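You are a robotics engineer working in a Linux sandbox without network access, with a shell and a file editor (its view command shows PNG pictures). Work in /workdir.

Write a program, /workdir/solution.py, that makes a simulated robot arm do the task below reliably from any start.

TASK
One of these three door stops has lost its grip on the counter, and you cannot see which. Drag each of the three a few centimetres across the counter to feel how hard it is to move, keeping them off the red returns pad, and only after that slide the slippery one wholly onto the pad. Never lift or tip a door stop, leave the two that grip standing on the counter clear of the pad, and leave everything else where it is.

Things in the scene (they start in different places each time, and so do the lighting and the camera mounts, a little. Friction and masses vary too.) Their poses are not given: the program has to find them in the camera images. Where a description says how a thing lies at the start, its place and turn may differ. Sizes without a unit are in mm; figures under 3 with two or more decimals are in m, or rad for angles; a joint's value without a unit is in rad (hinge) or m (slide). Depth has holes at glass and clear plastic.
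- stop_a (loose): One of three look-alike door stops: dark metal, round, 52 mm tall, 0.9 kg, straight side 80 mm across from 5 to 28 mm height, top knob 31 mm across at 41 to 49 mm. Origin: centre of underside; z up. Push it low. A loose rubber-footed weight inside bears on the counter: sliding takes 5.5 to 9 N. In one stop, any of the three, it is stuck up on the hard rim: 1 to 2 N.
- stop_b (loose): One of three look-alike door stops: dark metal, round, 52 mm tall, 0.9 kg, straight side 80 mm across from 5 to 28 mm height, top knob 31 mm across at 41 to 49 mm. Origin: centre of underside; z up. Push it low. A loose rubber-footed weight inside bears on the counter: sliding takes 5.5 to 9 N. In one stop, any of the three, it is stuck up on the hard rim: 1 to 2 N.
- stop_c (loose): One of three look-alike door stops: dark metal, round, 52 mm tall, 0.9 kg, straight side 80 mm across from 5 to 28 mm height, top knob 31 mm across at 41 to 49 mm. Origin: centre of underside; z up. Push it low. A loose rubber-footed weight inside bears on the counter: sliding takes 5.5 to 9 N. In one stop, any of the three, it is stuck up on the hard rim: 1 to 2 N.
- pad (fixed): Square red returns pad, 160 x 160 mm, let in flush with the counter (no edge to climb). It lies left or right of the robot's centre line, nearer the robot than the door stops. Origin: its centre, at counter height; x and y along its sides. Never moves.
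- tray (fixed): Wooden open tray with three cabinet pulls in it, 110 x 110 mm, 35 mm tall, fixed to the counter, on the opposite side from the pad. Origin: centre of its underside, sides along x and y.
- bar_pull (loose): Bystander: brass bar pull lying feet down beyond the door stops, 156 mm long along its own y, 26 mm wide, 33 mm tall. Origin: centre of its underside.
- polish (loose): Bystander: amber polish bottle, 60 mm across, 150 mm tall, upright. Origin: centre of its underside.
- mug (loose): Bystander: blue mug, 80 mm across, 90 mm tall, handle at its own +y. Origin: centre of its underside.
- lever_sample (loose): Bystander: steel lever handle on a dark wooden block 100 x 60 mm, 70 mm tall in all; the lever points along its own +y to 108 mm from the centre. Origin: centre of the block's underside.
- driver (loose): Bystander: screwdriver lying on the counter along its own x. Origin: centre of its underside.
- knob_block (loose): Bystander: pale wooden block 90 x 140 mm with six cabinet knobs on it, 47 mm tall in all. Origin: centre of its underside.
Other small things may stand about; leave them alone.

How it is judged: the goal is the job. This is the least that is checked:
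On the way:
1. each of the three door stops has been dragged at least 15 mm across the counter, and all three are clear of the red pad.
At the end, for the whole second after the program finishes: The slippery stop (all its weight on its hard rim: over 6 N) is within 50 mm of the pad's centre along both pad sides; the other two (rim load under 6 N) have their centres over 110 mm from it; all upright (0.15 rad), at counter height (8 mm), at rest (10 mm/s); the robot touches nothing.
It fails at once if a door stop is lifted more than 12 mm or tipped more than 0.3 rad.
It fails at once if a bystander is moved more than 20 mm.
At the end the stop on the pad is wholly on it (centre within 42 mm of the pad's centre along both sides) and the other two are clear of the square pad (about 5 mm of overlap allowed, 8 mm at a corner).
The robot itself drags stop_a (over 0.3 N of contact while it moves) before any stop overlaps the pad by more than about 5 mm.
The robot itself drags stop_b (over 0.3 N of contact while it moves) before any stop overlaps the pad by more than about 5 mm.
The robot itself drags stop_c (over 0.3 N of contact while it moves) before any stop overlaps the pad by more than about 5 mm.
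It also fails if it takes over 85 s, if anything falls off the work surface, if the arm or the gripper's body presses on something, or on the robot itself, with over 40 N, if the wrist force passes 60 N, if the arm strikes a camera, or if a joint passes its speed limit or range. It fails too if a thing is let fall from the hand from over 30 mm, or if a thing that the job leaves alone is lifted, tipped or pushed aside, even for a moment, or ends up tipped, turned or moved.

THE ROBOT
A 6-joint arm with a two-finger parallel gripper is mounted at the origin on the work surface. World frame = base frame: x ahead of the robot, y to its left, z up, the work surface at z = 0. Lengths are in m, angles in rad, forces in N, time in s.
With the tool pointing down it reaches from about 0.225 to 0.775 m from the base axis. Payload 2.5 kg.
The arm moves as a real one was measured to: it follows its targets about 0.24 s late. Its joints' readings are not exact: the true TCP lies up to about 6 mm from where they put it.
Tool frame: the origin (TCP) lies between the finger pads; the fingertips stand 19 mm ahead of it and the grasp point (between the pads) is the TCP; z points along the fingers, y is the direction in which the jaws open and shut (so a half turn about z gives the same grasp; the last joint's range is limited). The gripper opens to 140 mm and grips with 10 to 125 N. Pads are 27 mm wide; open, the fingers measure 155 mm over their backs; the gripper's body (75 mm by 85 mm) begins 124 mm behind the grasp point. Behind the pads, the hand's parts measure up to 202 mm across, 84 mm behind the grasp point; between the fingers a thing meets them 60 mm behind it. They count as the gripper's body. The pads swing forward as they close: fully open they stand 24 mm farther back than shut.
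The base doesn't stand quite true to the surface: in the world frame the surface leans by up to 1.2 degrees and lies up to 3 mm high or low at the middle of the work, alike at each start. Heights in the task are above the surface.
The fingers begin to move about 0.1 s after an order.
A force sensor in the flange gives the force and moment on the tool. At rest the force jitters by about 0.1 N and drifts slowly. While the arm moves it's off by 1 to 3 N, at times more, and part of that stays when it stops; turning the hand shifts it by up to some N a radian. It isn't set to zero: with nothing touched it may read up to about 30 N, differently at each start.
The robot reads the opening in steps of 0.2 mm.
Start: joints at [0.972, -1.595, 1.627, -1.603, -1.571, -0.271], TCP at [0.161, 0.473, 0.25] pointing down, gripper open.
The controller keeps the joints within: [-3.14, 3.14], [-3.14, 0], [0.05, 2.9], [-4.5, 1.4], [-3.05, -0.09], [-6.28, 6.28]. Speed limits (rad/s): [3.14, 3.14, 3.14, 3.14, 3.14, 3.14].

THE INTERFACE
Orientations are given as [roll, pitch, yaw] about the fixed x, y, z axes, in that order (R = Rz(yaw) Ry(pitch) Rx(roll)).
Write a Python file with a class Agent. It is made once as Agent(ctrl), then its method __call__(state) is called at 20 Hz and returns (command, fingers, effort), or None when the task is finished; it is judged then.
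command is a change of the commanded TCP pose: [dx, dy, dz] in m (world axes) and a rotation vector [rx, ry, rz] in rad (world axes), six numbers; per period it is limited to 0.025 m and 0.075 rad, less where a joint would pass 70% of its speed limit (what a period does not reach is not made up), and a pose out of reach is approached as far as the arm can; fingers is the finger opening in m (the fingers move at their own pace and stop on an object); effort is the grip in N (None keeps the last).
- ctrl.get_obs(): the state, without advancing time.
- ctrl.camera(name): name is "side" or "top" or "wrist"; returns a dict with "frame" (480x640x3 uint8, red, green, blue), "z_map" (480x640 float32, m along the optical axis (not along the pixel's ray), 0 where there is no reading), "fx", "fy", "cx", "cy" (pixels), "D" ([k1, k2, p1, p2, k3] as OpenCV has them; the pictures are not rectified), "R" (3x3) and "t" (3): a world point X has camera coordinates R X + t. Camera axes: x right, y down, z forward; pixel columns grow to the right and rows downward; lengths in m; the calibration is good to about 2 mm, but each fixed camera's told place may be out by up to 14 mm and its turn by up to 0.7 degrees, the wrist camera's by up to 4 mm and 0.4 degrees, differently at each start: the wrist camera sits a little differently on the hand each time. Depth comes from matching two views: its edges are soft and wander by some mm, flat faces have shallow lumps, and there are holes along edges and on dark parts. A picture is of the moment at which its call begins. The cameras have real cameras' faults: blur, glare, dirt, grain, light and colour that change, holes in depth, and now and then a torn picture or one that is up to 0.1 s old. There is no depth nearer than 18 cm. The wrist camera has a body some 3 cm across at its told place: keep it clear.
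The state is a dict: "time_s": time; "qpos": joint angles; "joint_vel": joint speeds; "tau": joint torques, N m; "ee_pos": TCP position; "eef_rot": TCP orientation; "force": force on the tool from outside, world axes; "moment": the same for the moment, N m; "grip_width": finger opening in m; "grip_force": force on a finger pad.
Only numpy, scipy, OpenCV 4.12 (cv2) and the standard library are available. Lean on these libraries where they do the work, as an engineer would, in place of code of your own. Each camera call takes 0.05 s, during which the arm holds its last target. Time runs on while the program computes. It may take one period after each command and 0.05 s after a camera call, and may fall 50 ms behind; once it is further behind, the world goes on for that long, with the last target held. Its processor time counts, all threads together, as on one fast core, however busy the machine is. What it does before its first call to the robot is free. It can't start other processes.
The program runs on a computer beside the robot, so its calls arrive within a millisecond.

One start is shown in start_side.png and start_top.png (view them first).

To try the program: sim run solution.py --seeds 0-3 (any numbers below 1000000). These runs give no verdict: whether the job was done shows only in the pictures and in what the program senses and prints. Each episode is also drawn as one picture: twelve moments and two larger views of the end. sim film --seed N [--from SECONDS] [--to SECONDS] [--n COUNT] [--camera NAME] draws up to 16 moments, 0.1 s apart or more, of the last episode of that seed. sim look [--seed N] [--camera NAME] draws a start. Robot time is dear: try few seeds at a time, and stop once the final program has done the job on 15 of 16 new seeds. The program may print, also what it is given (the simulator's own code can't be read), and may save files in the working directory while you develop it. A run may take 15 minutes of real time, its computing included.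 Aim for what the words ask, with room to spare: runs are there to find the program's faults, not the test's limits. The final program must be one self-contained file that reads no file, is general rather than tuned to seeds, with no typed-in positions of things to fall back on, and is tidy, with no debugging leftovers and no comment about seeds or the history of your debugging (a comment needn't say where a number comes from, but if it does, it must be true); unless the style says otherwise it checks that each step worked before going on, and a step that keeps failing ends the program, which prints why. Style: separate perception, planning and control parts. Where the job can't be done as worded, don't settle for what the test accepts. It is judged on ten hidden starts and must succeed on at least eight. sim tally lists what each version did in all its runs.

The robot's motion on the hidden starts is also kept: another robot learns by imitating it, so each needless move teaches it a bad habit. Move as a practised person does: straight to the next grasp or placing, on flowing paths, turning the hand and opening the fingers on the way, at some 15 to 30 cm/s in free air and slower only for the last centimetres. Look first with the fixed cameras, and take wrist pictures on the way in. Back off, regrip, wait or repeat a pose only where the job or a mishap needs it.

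View /workdir/start_side.png

View /workdir/start_top.png

```bash
cd /workdir; ls -la; sim --help; nproc; python3 -c "import numpy,scipy,cv2;print(numpy.__version__,scipy.__version__,cv2.__version__)"; python3 -c "import matplotlib"
```

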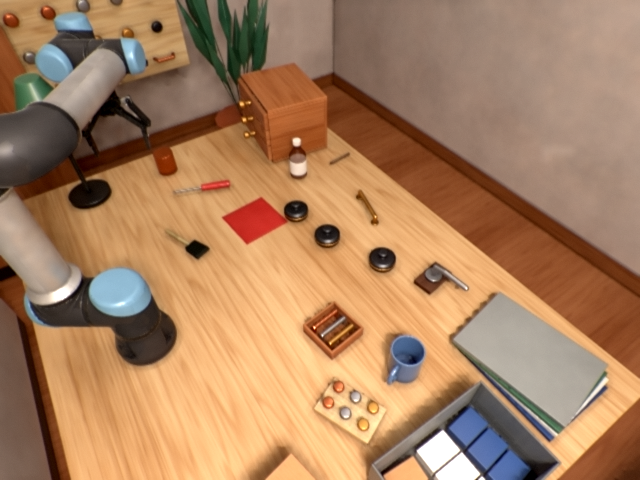

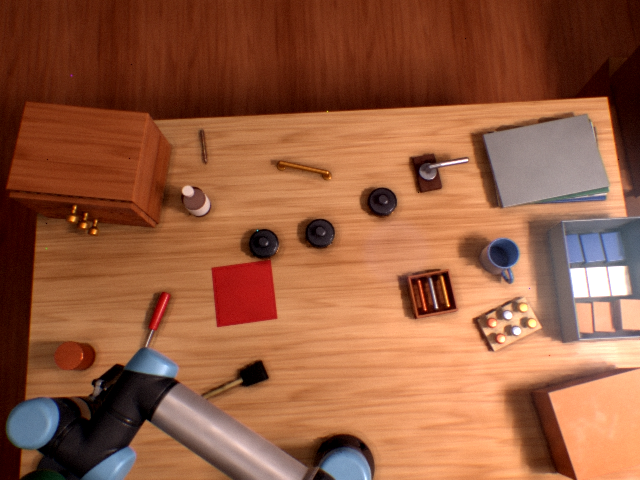

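```text
total 888
drwxr-xr-x  3 agent agent   4096 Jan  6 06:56 .
drwxr-xr-x 23 root  root    4096 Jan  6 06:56 ..
drwxr-xr-x  2 agent agent   4096 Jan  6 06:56 pics
-rw-r--r--  1 agent agent 429281 Jan  1  1970 start_side.png
-rw-r--r--  1 agent agent 463830 Jan  1  1970 start_top.png
usage: sim [-h] {run,look,film,tally} ...

positional arguments:
  {run,look,film,tally}

options:
  -h, --help            show this help message and exit
4
2.3.5 1.16.1 4.12.0
Traceback (most recent call last):
  File "<string>", line 1, in <module>
    import matplotlib
ModuleNotFoundError: No module named 'matplotlib'
```

```bash
cd /workdir; for c in run look film tally; do sim $c --help; done; for s in 1 2 3 4 5 6; do sim look --seed $s --camera top; done; ls pics
```

```text
usage: sim run [-h] [--seeds SEEDS] [--film] program

positional arguments:
  program

options:
  -h, --help     show this help message and exit
  --seeds SEEDS
  --film
usage: sim look [-h] [--seed SEED] [--camera CAMERA]

options:
  -h, --help       show this help message and exit
  --seed SEED
  --camera CAMERA
usage: sim film [-h] [--seed SEED] [--from START] [--to STOP] [--n N]
                [--camera CAMERA]

options:
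  -h, --help       show this help message and exit
  --seed SEED
  --from START
  --to STOP
  --n N
  --camera CAMERA
usage: sim tally [-h] [program]

positional arguments:
  program

options:
  -h, --help  show this help message and exit
picture: /workdir/pics/look_1.png
picture: /workdir/pics/look_2.png
picture: /workdir/pics/look_3.png
picture: /workdir/pics/look_4.png
picture: /workdir/pics/look_5.png
picture: /workdir/pics/look_6.png
look_1.png
look_2.png
look_3.png
look_4.png
look_5.png
look_6.png
```

```bash
cd /workdir; python3 -c "
import cv2,numpy as np
im=[cv2.imread(f'pics/look_{i}.png') for i in range(1,7)]
print(im[0].shape)
cv2.imwrite('pics/m.png',np.vstack([np.hstack(im[i:i+2]) for i in (0,2,4)]))"
```

View /workdir/pics/m.png

```text
(480, 640, 3)
```

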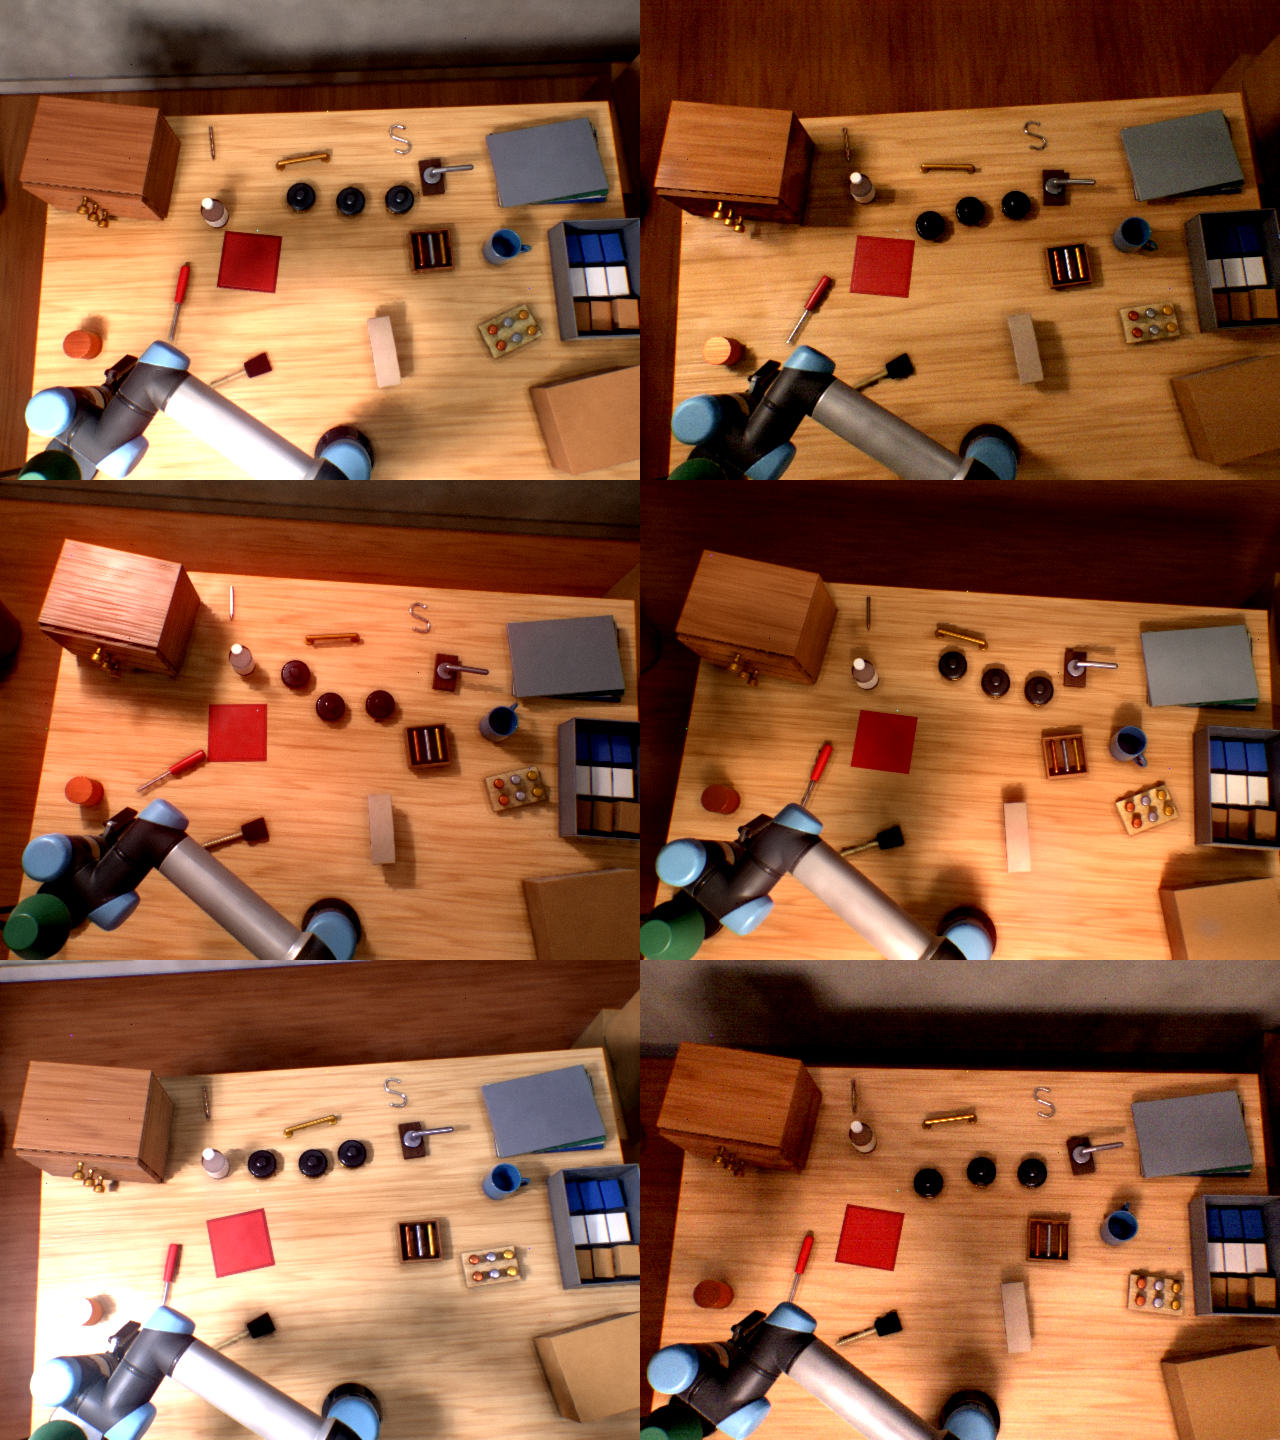

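```bash
cd /workdir; mkdir -p dev data; cat > dev/cap.py <<'E'
import numpy as np, pickle, time, os
from scipy.spatial.transform import Rotation as Ro
class Agent:
    def __init__(s,ctrl):
        s.c=ctrl; s.g=s.run(); s.log=[]; s.d={}
    def __call__(s,st):
        s.st=st; s.log.append((dict(st),getattr(s,'p',None)))
        try: return next(s.g)
        except StopIteration:
            s.d['log']=s.log
            pickle.dump(s.d,open('/workdir/data/cap_%d.pkl'%(time.time()*10),'wb')); return None
    def mv(s,p,T,w,dyaw=0):
        p0=s.p.copy(); n=int(T*20); pu=0
        for i in range(1,n+1):
            u=i/n; u=u*u*(3-2*u); q=p0+(np.array(p)-p0)*u
            d=q-s.p; s.p=q
            yield np.r_[d,0,0,dyaw*(u-pu)],w,None
            pu=u
    def wait(s,T,w):
        for i in range(int(T*20)): yield np.zeros(6),w,None
    def run(s):
        print(s.st)
        s.p=np.array(s.st['ee_pos'])
        for n in('top','side','wrist'): s.d[n]=s.c.camera(n)
        yield from s.mv([.5,.1,.28],2.2,.1)
        yield from s.wait(.6,.1)
        s.d['w1']=s.c.camera('wrist'); s.d['s1']=s.st; s.d['side1']=s.c.camera('side')
        yield from s.mv([.6,.0,.14],1.2,.1)
        yield from s.wait(.6,.1)
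        s.d['w2']=s.c.camera('wrist'); s.d['s2']=s.st
        for d in ([-.04,0,0],[.04,0,0],[0,.04,0],[0,-.04,0]):
            yield from s.mv(s.p+d,1.2,.1)
            yield from s.wait(.8,.1)
E
sim run dev/cap.py --seeds 0-1; ls data pics
```

```text
seed 0: ran (14.2 s)
  peaks (forces smoothed over 0.04 s; joint_speed as a share of its limit): {'wrist_N': 0.75, 'joint_speed': 0.24}
  printed:
    {'time_s': 0.0, 'qpos': array([ 0.9717  , -1.5945  ,  1.6272  , -1.6035  , -1.5708  , -0.271308]), 'joint_vel': array([ 0.00057781, -0.0002727 , -0.0006466 , -0.00161283, -0.00055343,
           -0.00036578]), 'tau': array([-5.04728901e-01, -2.25253660e+01, -2.37029942e+01, -2.63706989e+00,
           -2.85620587e-02,  1.52879673e-03]), 'ee_pos': array([0.16097702, 0.47338653, 0.25019886]), 'eef_rot': array([ 3.14158813e+00, -2.55445470e-06,  1.24300800e+00]), 'force': array([ 2.94527907,  4.81158119, -8.00522422]), 'moment': array([ 0.12025325, -0.16581348, -0.05485367]), 'grip_force': 0.0, 'grip_width': 0.140008}
seed 1: ran (14.2 s)
  peaks (forces smoothed over 0.04 s; joint_speed as a share of its limit): {'wrist_N': 0.75, 'joint_speed': 0.24}
  printed:
    {'time_s': 0.0, 'qpos': array([ 0.9717  , -1.5945  ,  1.6272  , -1.6035  , -1.5708  , -0.271296]), 'joint_vel': array([-0.00029481,  0.00034243, -0.00046048, -0.00114017,  0.00187479,
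            0.00073526]), 'tau': array([-5.03895471e-01, -2.25304057e+01, -2.37010920e+01, -2.63649913e+00,
           -2.43150847e-02,  3.57047237e-03]), 'ee_pos': array([0.16097702, 0.47338653, 0.25019886]), 'eef_rot': array([ 3.14158813e+00, -2.55450898e-06,  1.24299600e+00]), 'force': array([ 0.48189892, -5.19252096, -2.08059232]), 'moment': array([-0.04990835,  0.02145886, -0.05548567]), 'grip_force': 0.0, 'grip_width': 0.140008}
seed 0 drawn, picture: /workdir/pics/film_2_0.png
seed 1 drawn, picture: /workdir/pics/film_2_1.png
2 run
data:
cap_17992188710.pkl
cap_17992188746.pkl

pics:
film_2_0.png
film_2_1.png
look_1.png
look_2.png
look_3.png
look_4.png
look_5.png
look_6.png
m.png
```

```bash
cd /workdir; cat > dev/v.py <<'E'
import pickle,glob,numpy as np,cv2
np.set_printoptions(precision=4,suppress=True,linewidth=200)
rows=[]
for f in sorted(glob.glob('data/cap_*')):
    d=pickle.load(open(f,'rb'))
    for n in ('top','side','wrist','w1','w2'):
        c=d[n]; print(n,c['fx'],c['fy'],c['cx'],c['cy'],c['D'],-c['R'].T@c['t'],c['R'].ravel())
    print(d['s1']['ee_pos'],d['s2']['ee_pos'])
    r=[];r2=[]
    for n in ('top','w1','w2'):
        c=d[n]; r.append(c['frame'][...,::-1])
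        v,u=np.mgrid[:480,:640]
        xy=cv2.undistortPoints(np.stack([u,v],-1).reshape(-1,1,2).astype('f4'),np.array([[c['fx'],0,c['cx']],[0,c['fy'],c['cy']],[0,0,1]]),np.array(c['D'])).reshape(480,640,2)
        P=(np.dstack([xy,np.ones((480,640))])*c['z_map'][...,None]-c['t'])@c['R']
        z=cv2.applyColorMap(np.clip((P[...,2]+.02)/.1*255,0,255).astype('u1'),cv2.COLORMAP_JET); z[c['z_map']==0]=0
        r2.append(z)
    rows+= [np.hstack(r),np.hstack(r2)]
cv2.imwrite('pics/m.png',np.vstack(rows))
for st,p in d['log'][::2]: print('%.2f'%st['time_s'],st['ee_pos'],p,st['force'].round(2),st['moment'].round(3))
E
python3 dev/v.py
```

View /workdir/pics/m.png

View /workdir/pics/film_2_1.png

```text
top 604.5 604.5 332.2 239.0 [0.0327 0.     0.     0.     0.    ] [0.2029 0.0112 1.6233] [-0.0333 -0.9992 -0.0205 -0.9768  0.0369 -0.2107  0.2113  0.013  -0.9773]
side 432.33 431.8 318.2 241.64 [-0.0535  0.0622  0.      0.0009 -0.0204] [ 0.0944 -0.7106  1.0036] [ 0.8179 -0.5741 -0.0384 -0.4525 -0.6006 -0.6592  0.3554  0.5565 -0.751 ]
wrist 269.12 288.0 333.1 261.18 [0. 0. 0. 0. 0.] [0.1861 0.5473 0.4552] [ 0.9469 -0.3214  0.0001 -0.3127 -0.9213  0.2312 -0.0742 -0.219  -0.9729]
w1 269.12 288.0 333.1 261.18 [0. 0. 0. 0. 0.] [0.525 0.174 0.485] [ 0.9469 -0.3214  0.0001 -0.3127 -0.9213  0.2312 -0.0742 -0.219  -0.9729]
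w2 269.12 288.0 333.1 261.18 [0. 0. 0. 0. 0.] [0.625  0.0741 0.3453] [ 0.9469 -0.3214  0.     -0.3127 -0.9213  0.2312 -0.0743 -0.219  -0.9729]
[0.4999 0.1002 0.28  ] [0.5999 0.0001 0.1402]
top 604.5 604.5 332.2 239.0 [0.0327 0.     0.     0.     0.    ] [ 0.23   -0.0023  1.608 ] [-0.0251 -0.9996 -0.0085 -0.9783  0.0263 -0.2053  0.2055  0.0031 -0.9787]
side 432.33 431.8 318.2 241.64 [-0.0535  0.0622  0.      0.0009 -0.0204] [ 0.0943 -0.724   0.9882] [ 0.8352 -0.5496 -0.0199 -0.4196 -0.6134 -0.6691  0.3555  0.5671 -0.7429]
wrist 269.12 288.0 333.1 261.18 [0. 0. 0. 0. 0.] [0.1861 0.5473 0.4552] [ 0.9469 -0.3214  0.0001 -0.3127 -0.9213  0.2312 -0.0742 -0.219  -0.9729]
w1 269.12 288.0 333.1 261.18 [0. 0. 0. 0. 0.] [0.525 0.174 0.485] [ 0.9469 -0.3214  0.0001 -0.3127 -0.9213  0.2312 -0.0742 -0.219  -0.9729]
w2 269.12 288.0 333.1 261.18 [0. 0. 0. 0. 0.] [0.625  0.074  0.3452] [ 0.9469 -0.3214  0.     -0.3127 -0.9213  0.2312 -0.0743 -0.219  -0.9729]
[0.4999 0.1002 0.28  ] [0.5999 0.0001 0.1402]
0.00 [0.161  0.4734 0.2502] None [ 2.95  4.81 -8.01] [ 0.12  -0.166 -0.055]
0.25 [0.161  0.4733 0.2502] [0.163  0.4711 0.2504] [ 2.77  4.52 -8.  ] [ 0.125 -0.158 -0.056]
0.35 [0.1616 0.4727 0.2503] [0.1689 0.4647 0.2509] [ 2.35  5.37 -8.01] [ 0.15  -0.115 -0.046]
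0.45 [0.1641 0.47   0.2504] [0.1782 0.4545 0.2517] [ 2.1   5.22 -8.19] [ 0.171 -0.088 -0.052]
0.55 [0.1693 0.4643 0.2509] [0.1905 0.4408 0.2528] [ 1.77  5.8  -9.07] [ 0.202 -0.089 -0.062]
0.65 [0.1777 0.4554 0.2517] [0.2056 0.4243 0.2541] [ 1.83  6.74 -7.62] [ 0.207 -0.085 -0.056]
0.75 [0.189  0.4432 0.2527] [0.2229 0.4052 0.2556] [ 1.09  5.43 -7.58] [ 0.203 -0.097 -0.058]
0.85 [0.2031 0.4281 0.254 ] [0.2421 0.384  0.2573] [ 2.87  4.71 -8.01] [ 0.182 -0.127 -0.062]
0.95 [0.2196 0.4105 0.2554] [0.2629 0.3612 0.2592] [ 1.49  4.74 -8.67] [ 0.179 -0.103 -0.06 ]
1.05 [0.2381 0.3906 0.257 ] [0.2848 0.337  0.2611] [ 2.29  5.5  -8.67] [ 0.158 -0.14  -0.054]
1.15 [0.2582 0.3689 0.2588] [0.3074 0.3121 0.2631] [ 2.87  5.31 -8.43] [ 0.149 -0.137 -0.057]
1.25 [0.2796 0.3459 0.2607] [0.3305 0.2867 0.2651] [ 1.97  5.   -7.82] [ 0.127 -0.13  -0.055]
1.35 [0.3017 0.3218 0.2625] [0.3535 0.2613 0.2671] [ 1.88  5.73 -9.68] [ 0.127 -0.14  -0.056]
1.45 [0.3244 0.2971 0.2645] [0.3762 0.2363 0.2691] [ 2.09  4.22 -8.65] [ 0.115 -0.152 -0.058]
1.55 [0.347  0.2723 0.2664] [0.3981 0.2122 0.271 ] [ 2.47  6.2  -8.37] [ 0.134 -0.169 -0.059]
1.65 [0.3694 0.2477 0.2684] [0.4189 0.1893 0.2729] [ 3.21  6.75 -8.32] [ 0.134 -0.201 -0.065]
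1.75 [0.3911 0.2236 0.2704] [0.4381 0.1682 0.2746] [ 2.3   6.32 -9.37] [ 0.118 -0.155 -0.055]
1.85 [0.4117 0.2006 0.2723] [0.4554 0.1491 0.2761] [ 3.72  4.96 -8.7 ] [ 0.087 -0.189 -0.054]
1.95 [0.431 0.179 0.274] [0.4705 0.1325 0.2774] [ 4.08  5.72 -8.96] [ 0.104 -0.196 -0.058]
2.05 [0.4484 0.1593 0.2756] [0.4828 0.1189 0.2785] [ 4.    4.65 -8.18] [ 0.061 -0.205 -0.059]
2.15 [0.4638 0.1419 0.2769] [0.4921 0.1087 0.2793] [ 1.99  5.92 -8.6 ] [ 0.08  -0.182 -0.062]
2.25 [0.4766 0.1273 0.278 ] [0.498  0.1022 0.2798] [ 2.6   4.86 -7.5 ] [ 0.056 -0.187 -0.05 ]
2.35 [0.4865 0.1159 0.2788] [0.5  0.1  0.28] [ 3.14  4.16 -8.95] [ 0.026 -0.224 -0.058]
2.45 [0.4931 0.1081 0.2794] [0.5  0.1  0.28] [ 2.65  5.62 -8.33] [ 0.052 -0.209 -0.061]
2.55 [0.4968 0.1038 0.2797] [0.5  0.1  0.28] [ 2.85  4.87 -8.33] [ 0.073 -0.198 -0.06 ]
2.65 [0.4985 0.1017 0.2798] [0.5  0.1  0.28] [ 3.34  5.17 -8.55] [ 0.094 -0.187 -0.062]
2.75 [0.4993 0.1008 0.2799] [0.5  0.1  0.28] [ 2.    5.17 -8.64] [ 0.097 -0.155 -0.052]
2.85 [0.4997 0.1003 0.28  ] [0.5  0.1  0.28] [ 2.04  4.78 -8.47] [ 0.099 -0.149 -0.049]
2.95 [0.4999 0.1002 0.28  ] [0.5  0.1  0.28] [ 2.56  5.31 -8.34] [ 0.116 -0.159 -0.054]
3.15 [0.5  0.1  0.28] [0.502  0.098  0.2772] [ 3.01  5.2  -9.01] [ 0.115 -0.161 -0.067]
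3.25 [0.5006 0.0994 0.2792] [0.5074 0.0926 0.2696] [ 2.63  5.18 -7.18] [ 0.145 -0.12  -0.056]
3.35 [0.503  0.0971 0.276 ] [0.5156 0.0844 0.2581] [ 1.72  4.7  -7.05] [ 0.152 -0.091 -0.053]
3.45 [0.5078 0.0925 0.2695] [0.5259 0.0741 0.2437] [ 1.51  5.81 -6.28] [ 0.178 -0.074 -0.058]
3.55 [0.5151 0.0854 0.2596] [0.5376 0.0624 0.2273] [ 2.05  5.04 -8.3 ] [ 0.164 -0.083 -0.054]
3.65 [0.5244 0.0764 0.2468] [0.55 0.05 0.21] [ 1.44  6.07 -8.06] [ 0.171 -0.109 -0.06 ]
3.75 [0.5352 0.0657 0.2319] [0.5624 0.0376 0.1927] [ 2.27  5.53 -8.86] [ 0.139 -0.127 -0.055]
3.85 [0.5469 0.0542 0.2158] [0.5741 0.0259 0.1763] [ 2.62  4.74 -7.22] [ 0.102 -0.12  -0.05 ]
3.95 [0.5588 0.0424 0.1993] [0.5844 0.0156 0.1619] [ 2.37  5.41 -8.26] [ 0.1   -0.148 -0.057]
4.05 [0.57   0.031  0.1833] [0.5926 0.0074 0.1504] [ 2.66  5.36 -8.49] [ 0.117 -0.168 -0.06 ]
4.15 [0.58   0.0208 0.169 ] [0.598  0.002  0.1428] [ 2.5   5.43 -8.45] [ 0.116 -0.18  -0.063]
4.25 [0.5882 0.0123 0.1571] [0.6  0.   0.14] [ 3.57  4.45 -7.71] [ 0.071 -0.226 -0.058]
4.35 [0.5939 0.0064 0.1488] [0.6  0.   0.14] [ 2.55  3.72 -9.65] [ 0.027 -0.195 -0.047]
4.45 [0.5971 0.003  0.1441] [0.6  0.   0.14] [ 3.16  5.03 -8.73] [ 0.064 -0.195 -0.058]
4.55 [0.5986 0.0014 0.1418] [0.6  0.   0.14] [ 2.75  5.47 -7.79] [ 0.098 -0.16  -0.055]
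4.65 [0.5994 0.0006 0.1408] [0.6  0.   0.14] [ 2.14  5.23 -8.19] [ 0.098 -0.131 -0.051]
4.75 [0.5997 0.0003 0.1404] [0.6  0.   0.14] [ 2.15  4.83 -7.6 ] [ 0.113 -0.143 -0.053]
4.85 [0.5999 0.0001 0.1402] [0.6  0.   0.14] [ 2.17  4.79 -8.24] [ 0.103 -0.133 -0.054]
5.00 [0.6  0.   0.14] [0.5992 0.     0.14  ] [ 1.82  5.35 -8.14] [ 0.111 -0.135 -0.046]
5.10 [0.5997 0.     0.14  ] [0.597 0.    0.14 ] [ 1.93  5.1  -8.33] [ 0.114 -0.149 -0.048]
5.20 [0.5988 0.     0.14  ] [0.5938 0.     0.14  ] [ 1.79  4.6  -8.2 ] [ 0.096 -0.141 -0.049]
5.30 [ 0.5969 -0.      0.14  ] [0.5896 0.     0.14  ] [ 3.53  5.45 -8.8 ] [ 0.117 -0.2   -0.063]
5.40 [ 0.5941 -0.      0.14  ] [0.585 0.    0.14 ] [ 2.83  5.38 -8.92] [ 0.1   -0.188 -0.057]
5.50 [ 0.5905 -0.      0.14  ] [0.58 0.   0.14] [ 2.74  4.72 -8.95] [ 0.106 -0.195 -0.059]
5.60 [ 0.5862 -0.      0.14  ] [0.575 0.    0.14 ] [ 2.37  5.24 -8.07] [ 0.123 -0.157 -0.064]
5.70 [ 0.5816 -0.      0.14  ] [0.5704 0.     0.14  ] [ 3.01  4.65 -8.68] [ 0.084 -0.187 -0.056]
5.80 [ 0.5768 -0.      0.14  ] [0.5662 0.     0.14  ] [ 2.74  5.46 -8.63] [ 0.123 -0.156 -0.062]
5.90 [ 0.5723 -0.      0.14  ] [0.563 0.    0.14 ] [ 2.67  3.89 -7.71] [ 0.083 -0.151 -0.051]
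6.00 [ 0.5682 -0.      0.1401] [0.5608 0.     0.14  ] [ 3.75  5.92 -8.13] [ 0.124 -0.162 -0.064]
6.10 [ 0.5649 -0.      0.14  ] [0.56 0.   0.14] [ 2.93  6.24 -8.63] [ 0.13  -0.141 -0.064]
6.20 [ 0.5626 -0.      0.1401] [0.56 0.   0.14] [ 3.53  4.94 -8.08] [ 0.107 -0.174 -0.057]
6.30 [ 0.5612 -0.      0.14  ] [0.56 0.   0.14] [ 2.82  5.08 -8.49] [ 0.111 -0.164 -0.065]
6.40 [0.5606 0.     0.14  ] [0.56 0.   0.14] [ 3.27  4.95 -8.33] [ 0.104 -0.17  -0.057]
6.50 [ 0.5603 -0.      0.14  ] [0.56 0.   0.14] [ 3.23  5.39 -7.97] [ 0.111 -0.168 -0.063]
6.60 [0.5601 0.     0.14  ] [0.56 0.   0.14] [ 3.18  4.99 -7.93] [ 0.106 -0.173 -0.059]
6.70 [ 0.56 -0.    0.14] [0.56 0.   0.14] [ 3.12  5.42 -8.08] [ 0.124 -0.172 -0.062]
6.80 [0.56 0.   0.14] [0.56 0.   0.14] [ 2.99  5.53 -7.78] [ 0.115 -0.166 -0.062]
6.90 [ 0.56 -0.    0.14] [0.56 0.   0.14] [ 2.68  5.11 -7.78] [ 0.12  -0.17  -0.059]
7.00 [0.56 0.   0.14] [0.5608 0.     0.14  ] [ 2.89  5.91 -8.15] [ 0.119 -0.162 -0.058]
7.10 [0.5602 0.     0.14  ] [0.563 0.    0.14 ] [ 2.62  5.93 -8.03] [ 0.128 -0.143 -0.056]
7.20 [0.5612 0.     0.14  ] [0.5662 0.     0.14  ] [ 2.83  6.18 -8.33] [ 0.14  -0.155 -0.065]
7.30 [0.563 0.    0.14 ] [0.5704 0.     0.14  ] [ 2.71  4.39 -8.7 ] [ 0.074 -0.147 -0.048]
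7.40 [ 0.5659 -0.      0.14  ] [0.575 0.    0.14 ] [ 2.39  4.69 -7.85] [ 0.09  -0.137 -0.051]
7.50 [ 0.5696 -0.      0.14  ] [0.58 0.   0.14] [ 2.7   5.42 -7.63] [ 0.129 -0.141 -0.056]
7.60 [ 0.5738 -0.      0.14  ] [0.585 0.    0.14 ] [ 2.75  5.25 -8.65] [ 0.108 -0.161 -0.056]
7.70 [ 0.5785 -0.      0.1401] [0.5896 0.     0.14  ] [ 2.27  5.43 -8.7 ] [ 0.109 -0.15  -0.053]
7.80 [ 0.5832 -0.      0.1401] [0.5938 0.     0.14  ] [ 2.5   5.52 -8.22] [ 0.108 -0.137 -0.054]
7.90 [ 0.5877 -0.      0.14  ] [0.597 0.    0.14 ] [ 2.38  5.78 -8.06] [ 0.116 -0.157 -0.059]
8.00 [ 0.5918 -0.      0.1401] [0.5992 0.     0.14  ] [ 1.8   5.17 -7.84] [ 0.106 -0.143 -0.051]
8.10 [ 0.5951 -0.      0.14  ] [0.6  0.   0.14] [ 3.    5.96 -7.93] [ 0.128 -0.176 -0.057]
8.20 [ 0.5975 -0.      0.14  ] [0.6  0.   0.14] [ 2.26  4.87 -7.97] [ 0.102 -0.159 -0.049]
8.30 [ 0.5988 -0.      0.14  ] [0.6  0.   0.14] [ 2.15  4.87 -7.87] [ 0.107 -0.13  -0.047]
8.40 [ 0.5994 -0.      0.14  ] [0.6  0.   0.14] [ 1.59  4.58 -7.69] [ 0.103 -0.124 -0.051]
8.50 [ 0.5998 -0.      0.14  ] [0.6  0.   0.14] [ 2.36  5.07 -7.81] [ 0.103 -0.13  -0.049]
8.60 [ 0.5999 -0.      0.14  ] [0.6  0.   0.14] [ 2.03  4.84 -7.73] [ 0.102 -0.134 -0.051]
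8.70 [ 0.5999 -0.      0.14  ] [0.6  0.   0.14] [ 2.1   4.96 -7.9 ] [ 0.102 -0.131 -0.05 ]
8.80 [0.6  0.   0.14] [0.6  0.   0.14] [ 2.09  4.78 -7.77] [ 0.107 -0.13  -0.051]
8.90 [0.6  0.   0.14] [0.6  0.   0.14] [ 1.71  4.94 -8.04] [ 0.105 -0.123 -0.057]
9.00 [0.6  0.   0.14] [0.6    0.0008 0.14  ] [ 1.84  4.87 -7.91] [ 0.108 -0.126 -0.047]
9.10 [0.6    0.0002 0.14  ] [0.6   0.003 0.14 ] [ 1.7   4.92 -8.08] [ 0.076 -0.122 -0.047]
9.20 [0.6    0.0012 0.14  ] [0.6    0.0063 0.14  ] [ 2.29  4.29 -7.83] [ 0.078 -0.139 -0.048]
9.30 [0.6   0.003 0.14 ] [0.6    0.0104 0.14  ] [ 2.64  4.37 -7.98] [ 0.077 -0.149 -0.05 ]
9.40 [0.6    0.0059 0.14  ] [0.6   0.015 0.14 ] [ 2.19  4.27 -8.42] [ 0.062 -0.141 -0.05 ]
9.50 [0.6    0.0095 0.14  ] [0.6  0.02 0.14] [ 2.72  4.7  -8.97] [ 0.082 -0.184 -0.065]
9.60 [0.6    0.0138 0.14  ] [0.6   0.025 0.14 ] [ 2.82  3.81 -7.47] [ 0.063 -0.139 -0.047]
9.70 [0.6    0.0184 0.14  ] [0.6    0.0296 0.14  ] [ 2.83  4.1  -8.54] [ 0.073 -0.162 -0.048]
9.80 [0.6    0.0232 0.14  ] [0.6    0.0338 0.14  ] [ 2.94  4.83 -7.92] [ 0.093 -0.168 -0.055]
9.90 [0.6    0.0277 0.14  ] [0.6   0.037 0.14 ] [ 1.99  4.81 -7.81] [ 0.101 -0.145 -0.047]
10.00 [0.6    0.0318 0.14  ] [0.6    0.0392 0.14  ] [ 2.21  4.49 -8.8 ] [ 0.089 -0.138 -0.045]
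10.10 [0.6    0.0351 0.14  ] [0.6  0.04 0.14] [ 3.07  5.27 -7.22] [ 0.149 -0.158 -0.062]
10.20 [0.6    0.0375 0.14  ] [0.6  0.04 0.14] [ 2.44  4.55 -8.71] [ 0.107 -0.153 -0.054]
10.30 [0.6    0.0388 0.14  ] [0.6  0.04 0.14] [ 3.04  4.08 -7.96] [ 0.093 -0.169 -0.051]
10.40 [0.6    0.0395 0.14  ] [0.6  0.04 0.14] [ 2.57  4.75 -8.07] [ 0.097 -0.16  -0.048]
10.50 [0.6    0.0398 0.14  ] [0.6  0.04 0.14] [ 2.76  5.08 -8.  ] [ 0.109 -0.153 -0.052]
10.60 [0.6    0.0399 0.14  ] [0.6  0.04 0.14] [ 3.04  4.95 -7.71] [ 0.099 -0.153 -0.053]
10.70 [0.6  0.04 0.14] [0.6  0.04 0.14] [ 2.99  4.89 -8.09] [ 0.102 -0.151 -0.051]
10.80 [0.6  0.04 0.14] [0.6  0.04 0.14] [ 2.62  4.89 -8.17] [ 0.095 -0.158 -0.051]
10.90 [0.6  0.04 0.14] [0.6  0.04 0.14] [ 2.75  5.05 -7.64] [ 0.105 -0.154 -0.057]
11.00 [0.6  0.04 0.14] [0.6    0.0392 0.14  ] [ 3.    4.96 -8.29] [ 0.097 -0.15  -0.055]
11.10 [0.6    0.0397 0.14  ] [0.6   0.037 0.14 ] [ 2.5   4.36 -8.13] [ 0.102 -0.144 -0.047]
11.20 [0.6    0.0388 0.14  ] [0.6    0.0338 0.14  ] [ 2.19  5.27 -8.77] [ 0.122 -0.141 -0.049]
11.30 [0.6   0.037 0.14 ] [0.6    0.0296 0.14  ] [ 1.75  5.07 -8.21] [ 0.132 -0.126 -0.05 ]
11.40 [0.6    0.0341 0.14  ] [0.6   0.025 0.14 ] [ 2.43  5.31 -8.09] [ 0.132 -0.154 -0.057]
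11.50 [0.6    0.0305 0.14  ] [0.6  0.02 0.14] [ 2.32  5.71 -9.11] [ 0.141 -0.149 -0.06 ]
11.60 [0.6    0.0262 0.14  ] [0.6   0.015 0.14 ] [ 1.92  5.51 -7.67] [ 0.133 -0.133 -0.058]
11.70 [0.6    0.0216 0.14  ] [0.6    0.0104 0.14  ] [ 2.81  5.16 -8.36] [ 0.125 -0.174 -0.064]
11.80 [0.6    0.0168 0.14  ] [0.6    0.0062 0.14  ] [ 3.4   5.87 -8.28] [ 0.124 -0.18  -0.066]
11.90 [0.6    0.0123 0.14  ] [0.6   0.003 0.14 ] [ 3.85  5.03 -8.51] [ 0.106 -0.188 -0.059]
12.00 [0.6    0.0082 0.14  ] [0.6    0.0008 0.14  ] [ 2.72  4.78 -8.77] [ 0.087 -0.159 -0.056]
12.10 [0.6    0.0049 0.14  ] [0.6  0.   0.14] [ 2.48  5.09 -8.35] [ 0.1   -0.154 -0.053]
12.20 [0.6    0.0025 0.14  ] [0.6  0.   0.14] [ 2.73  5.47 -8.18] [ 0.105 -0.158 -0.067]
12.30 [0.6    0.0012 0.14  ] [0.6  0.   0.14] [ 1.76  6.18 -8.52] [ 0.135 -0.138 -0.059]
12.40 [0.6    0.0005 0.14  ] [0.6  0.   0.14] [ 1.61  5.97 -7.79] [ 0.132 -0.129 -0.057]
12.50 [0.6    0.0002 0.14  ] [0.6  0.   0.14] [ 2.85  5.86 -7.74] [ 0.133 -0.151 -0.06 ]
12.60 [0.6    0.0001 0.14  ] [0.6  0.   0.14] [ 3.12  5.87 -7.93] [ 0.136 -0.158 -0.059]
12.70 [0.6  0.   0.14] [0.6  0.   0.14] [ 2.84  6.13 -8.18] [ 0.136 -0.155 -0.058]
12.80 [0.6  0.   0.14] [0.6  0.   0.14] [ 2.74  6.29 -7.9 ] [ 0.142 -0.156 -0.069]
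12.90 [0.6  0.   0.14] [0.6  0.   0.14] [ 2.86  6.32 -7.83] [ 0.138 -0.159 -0.062]
```

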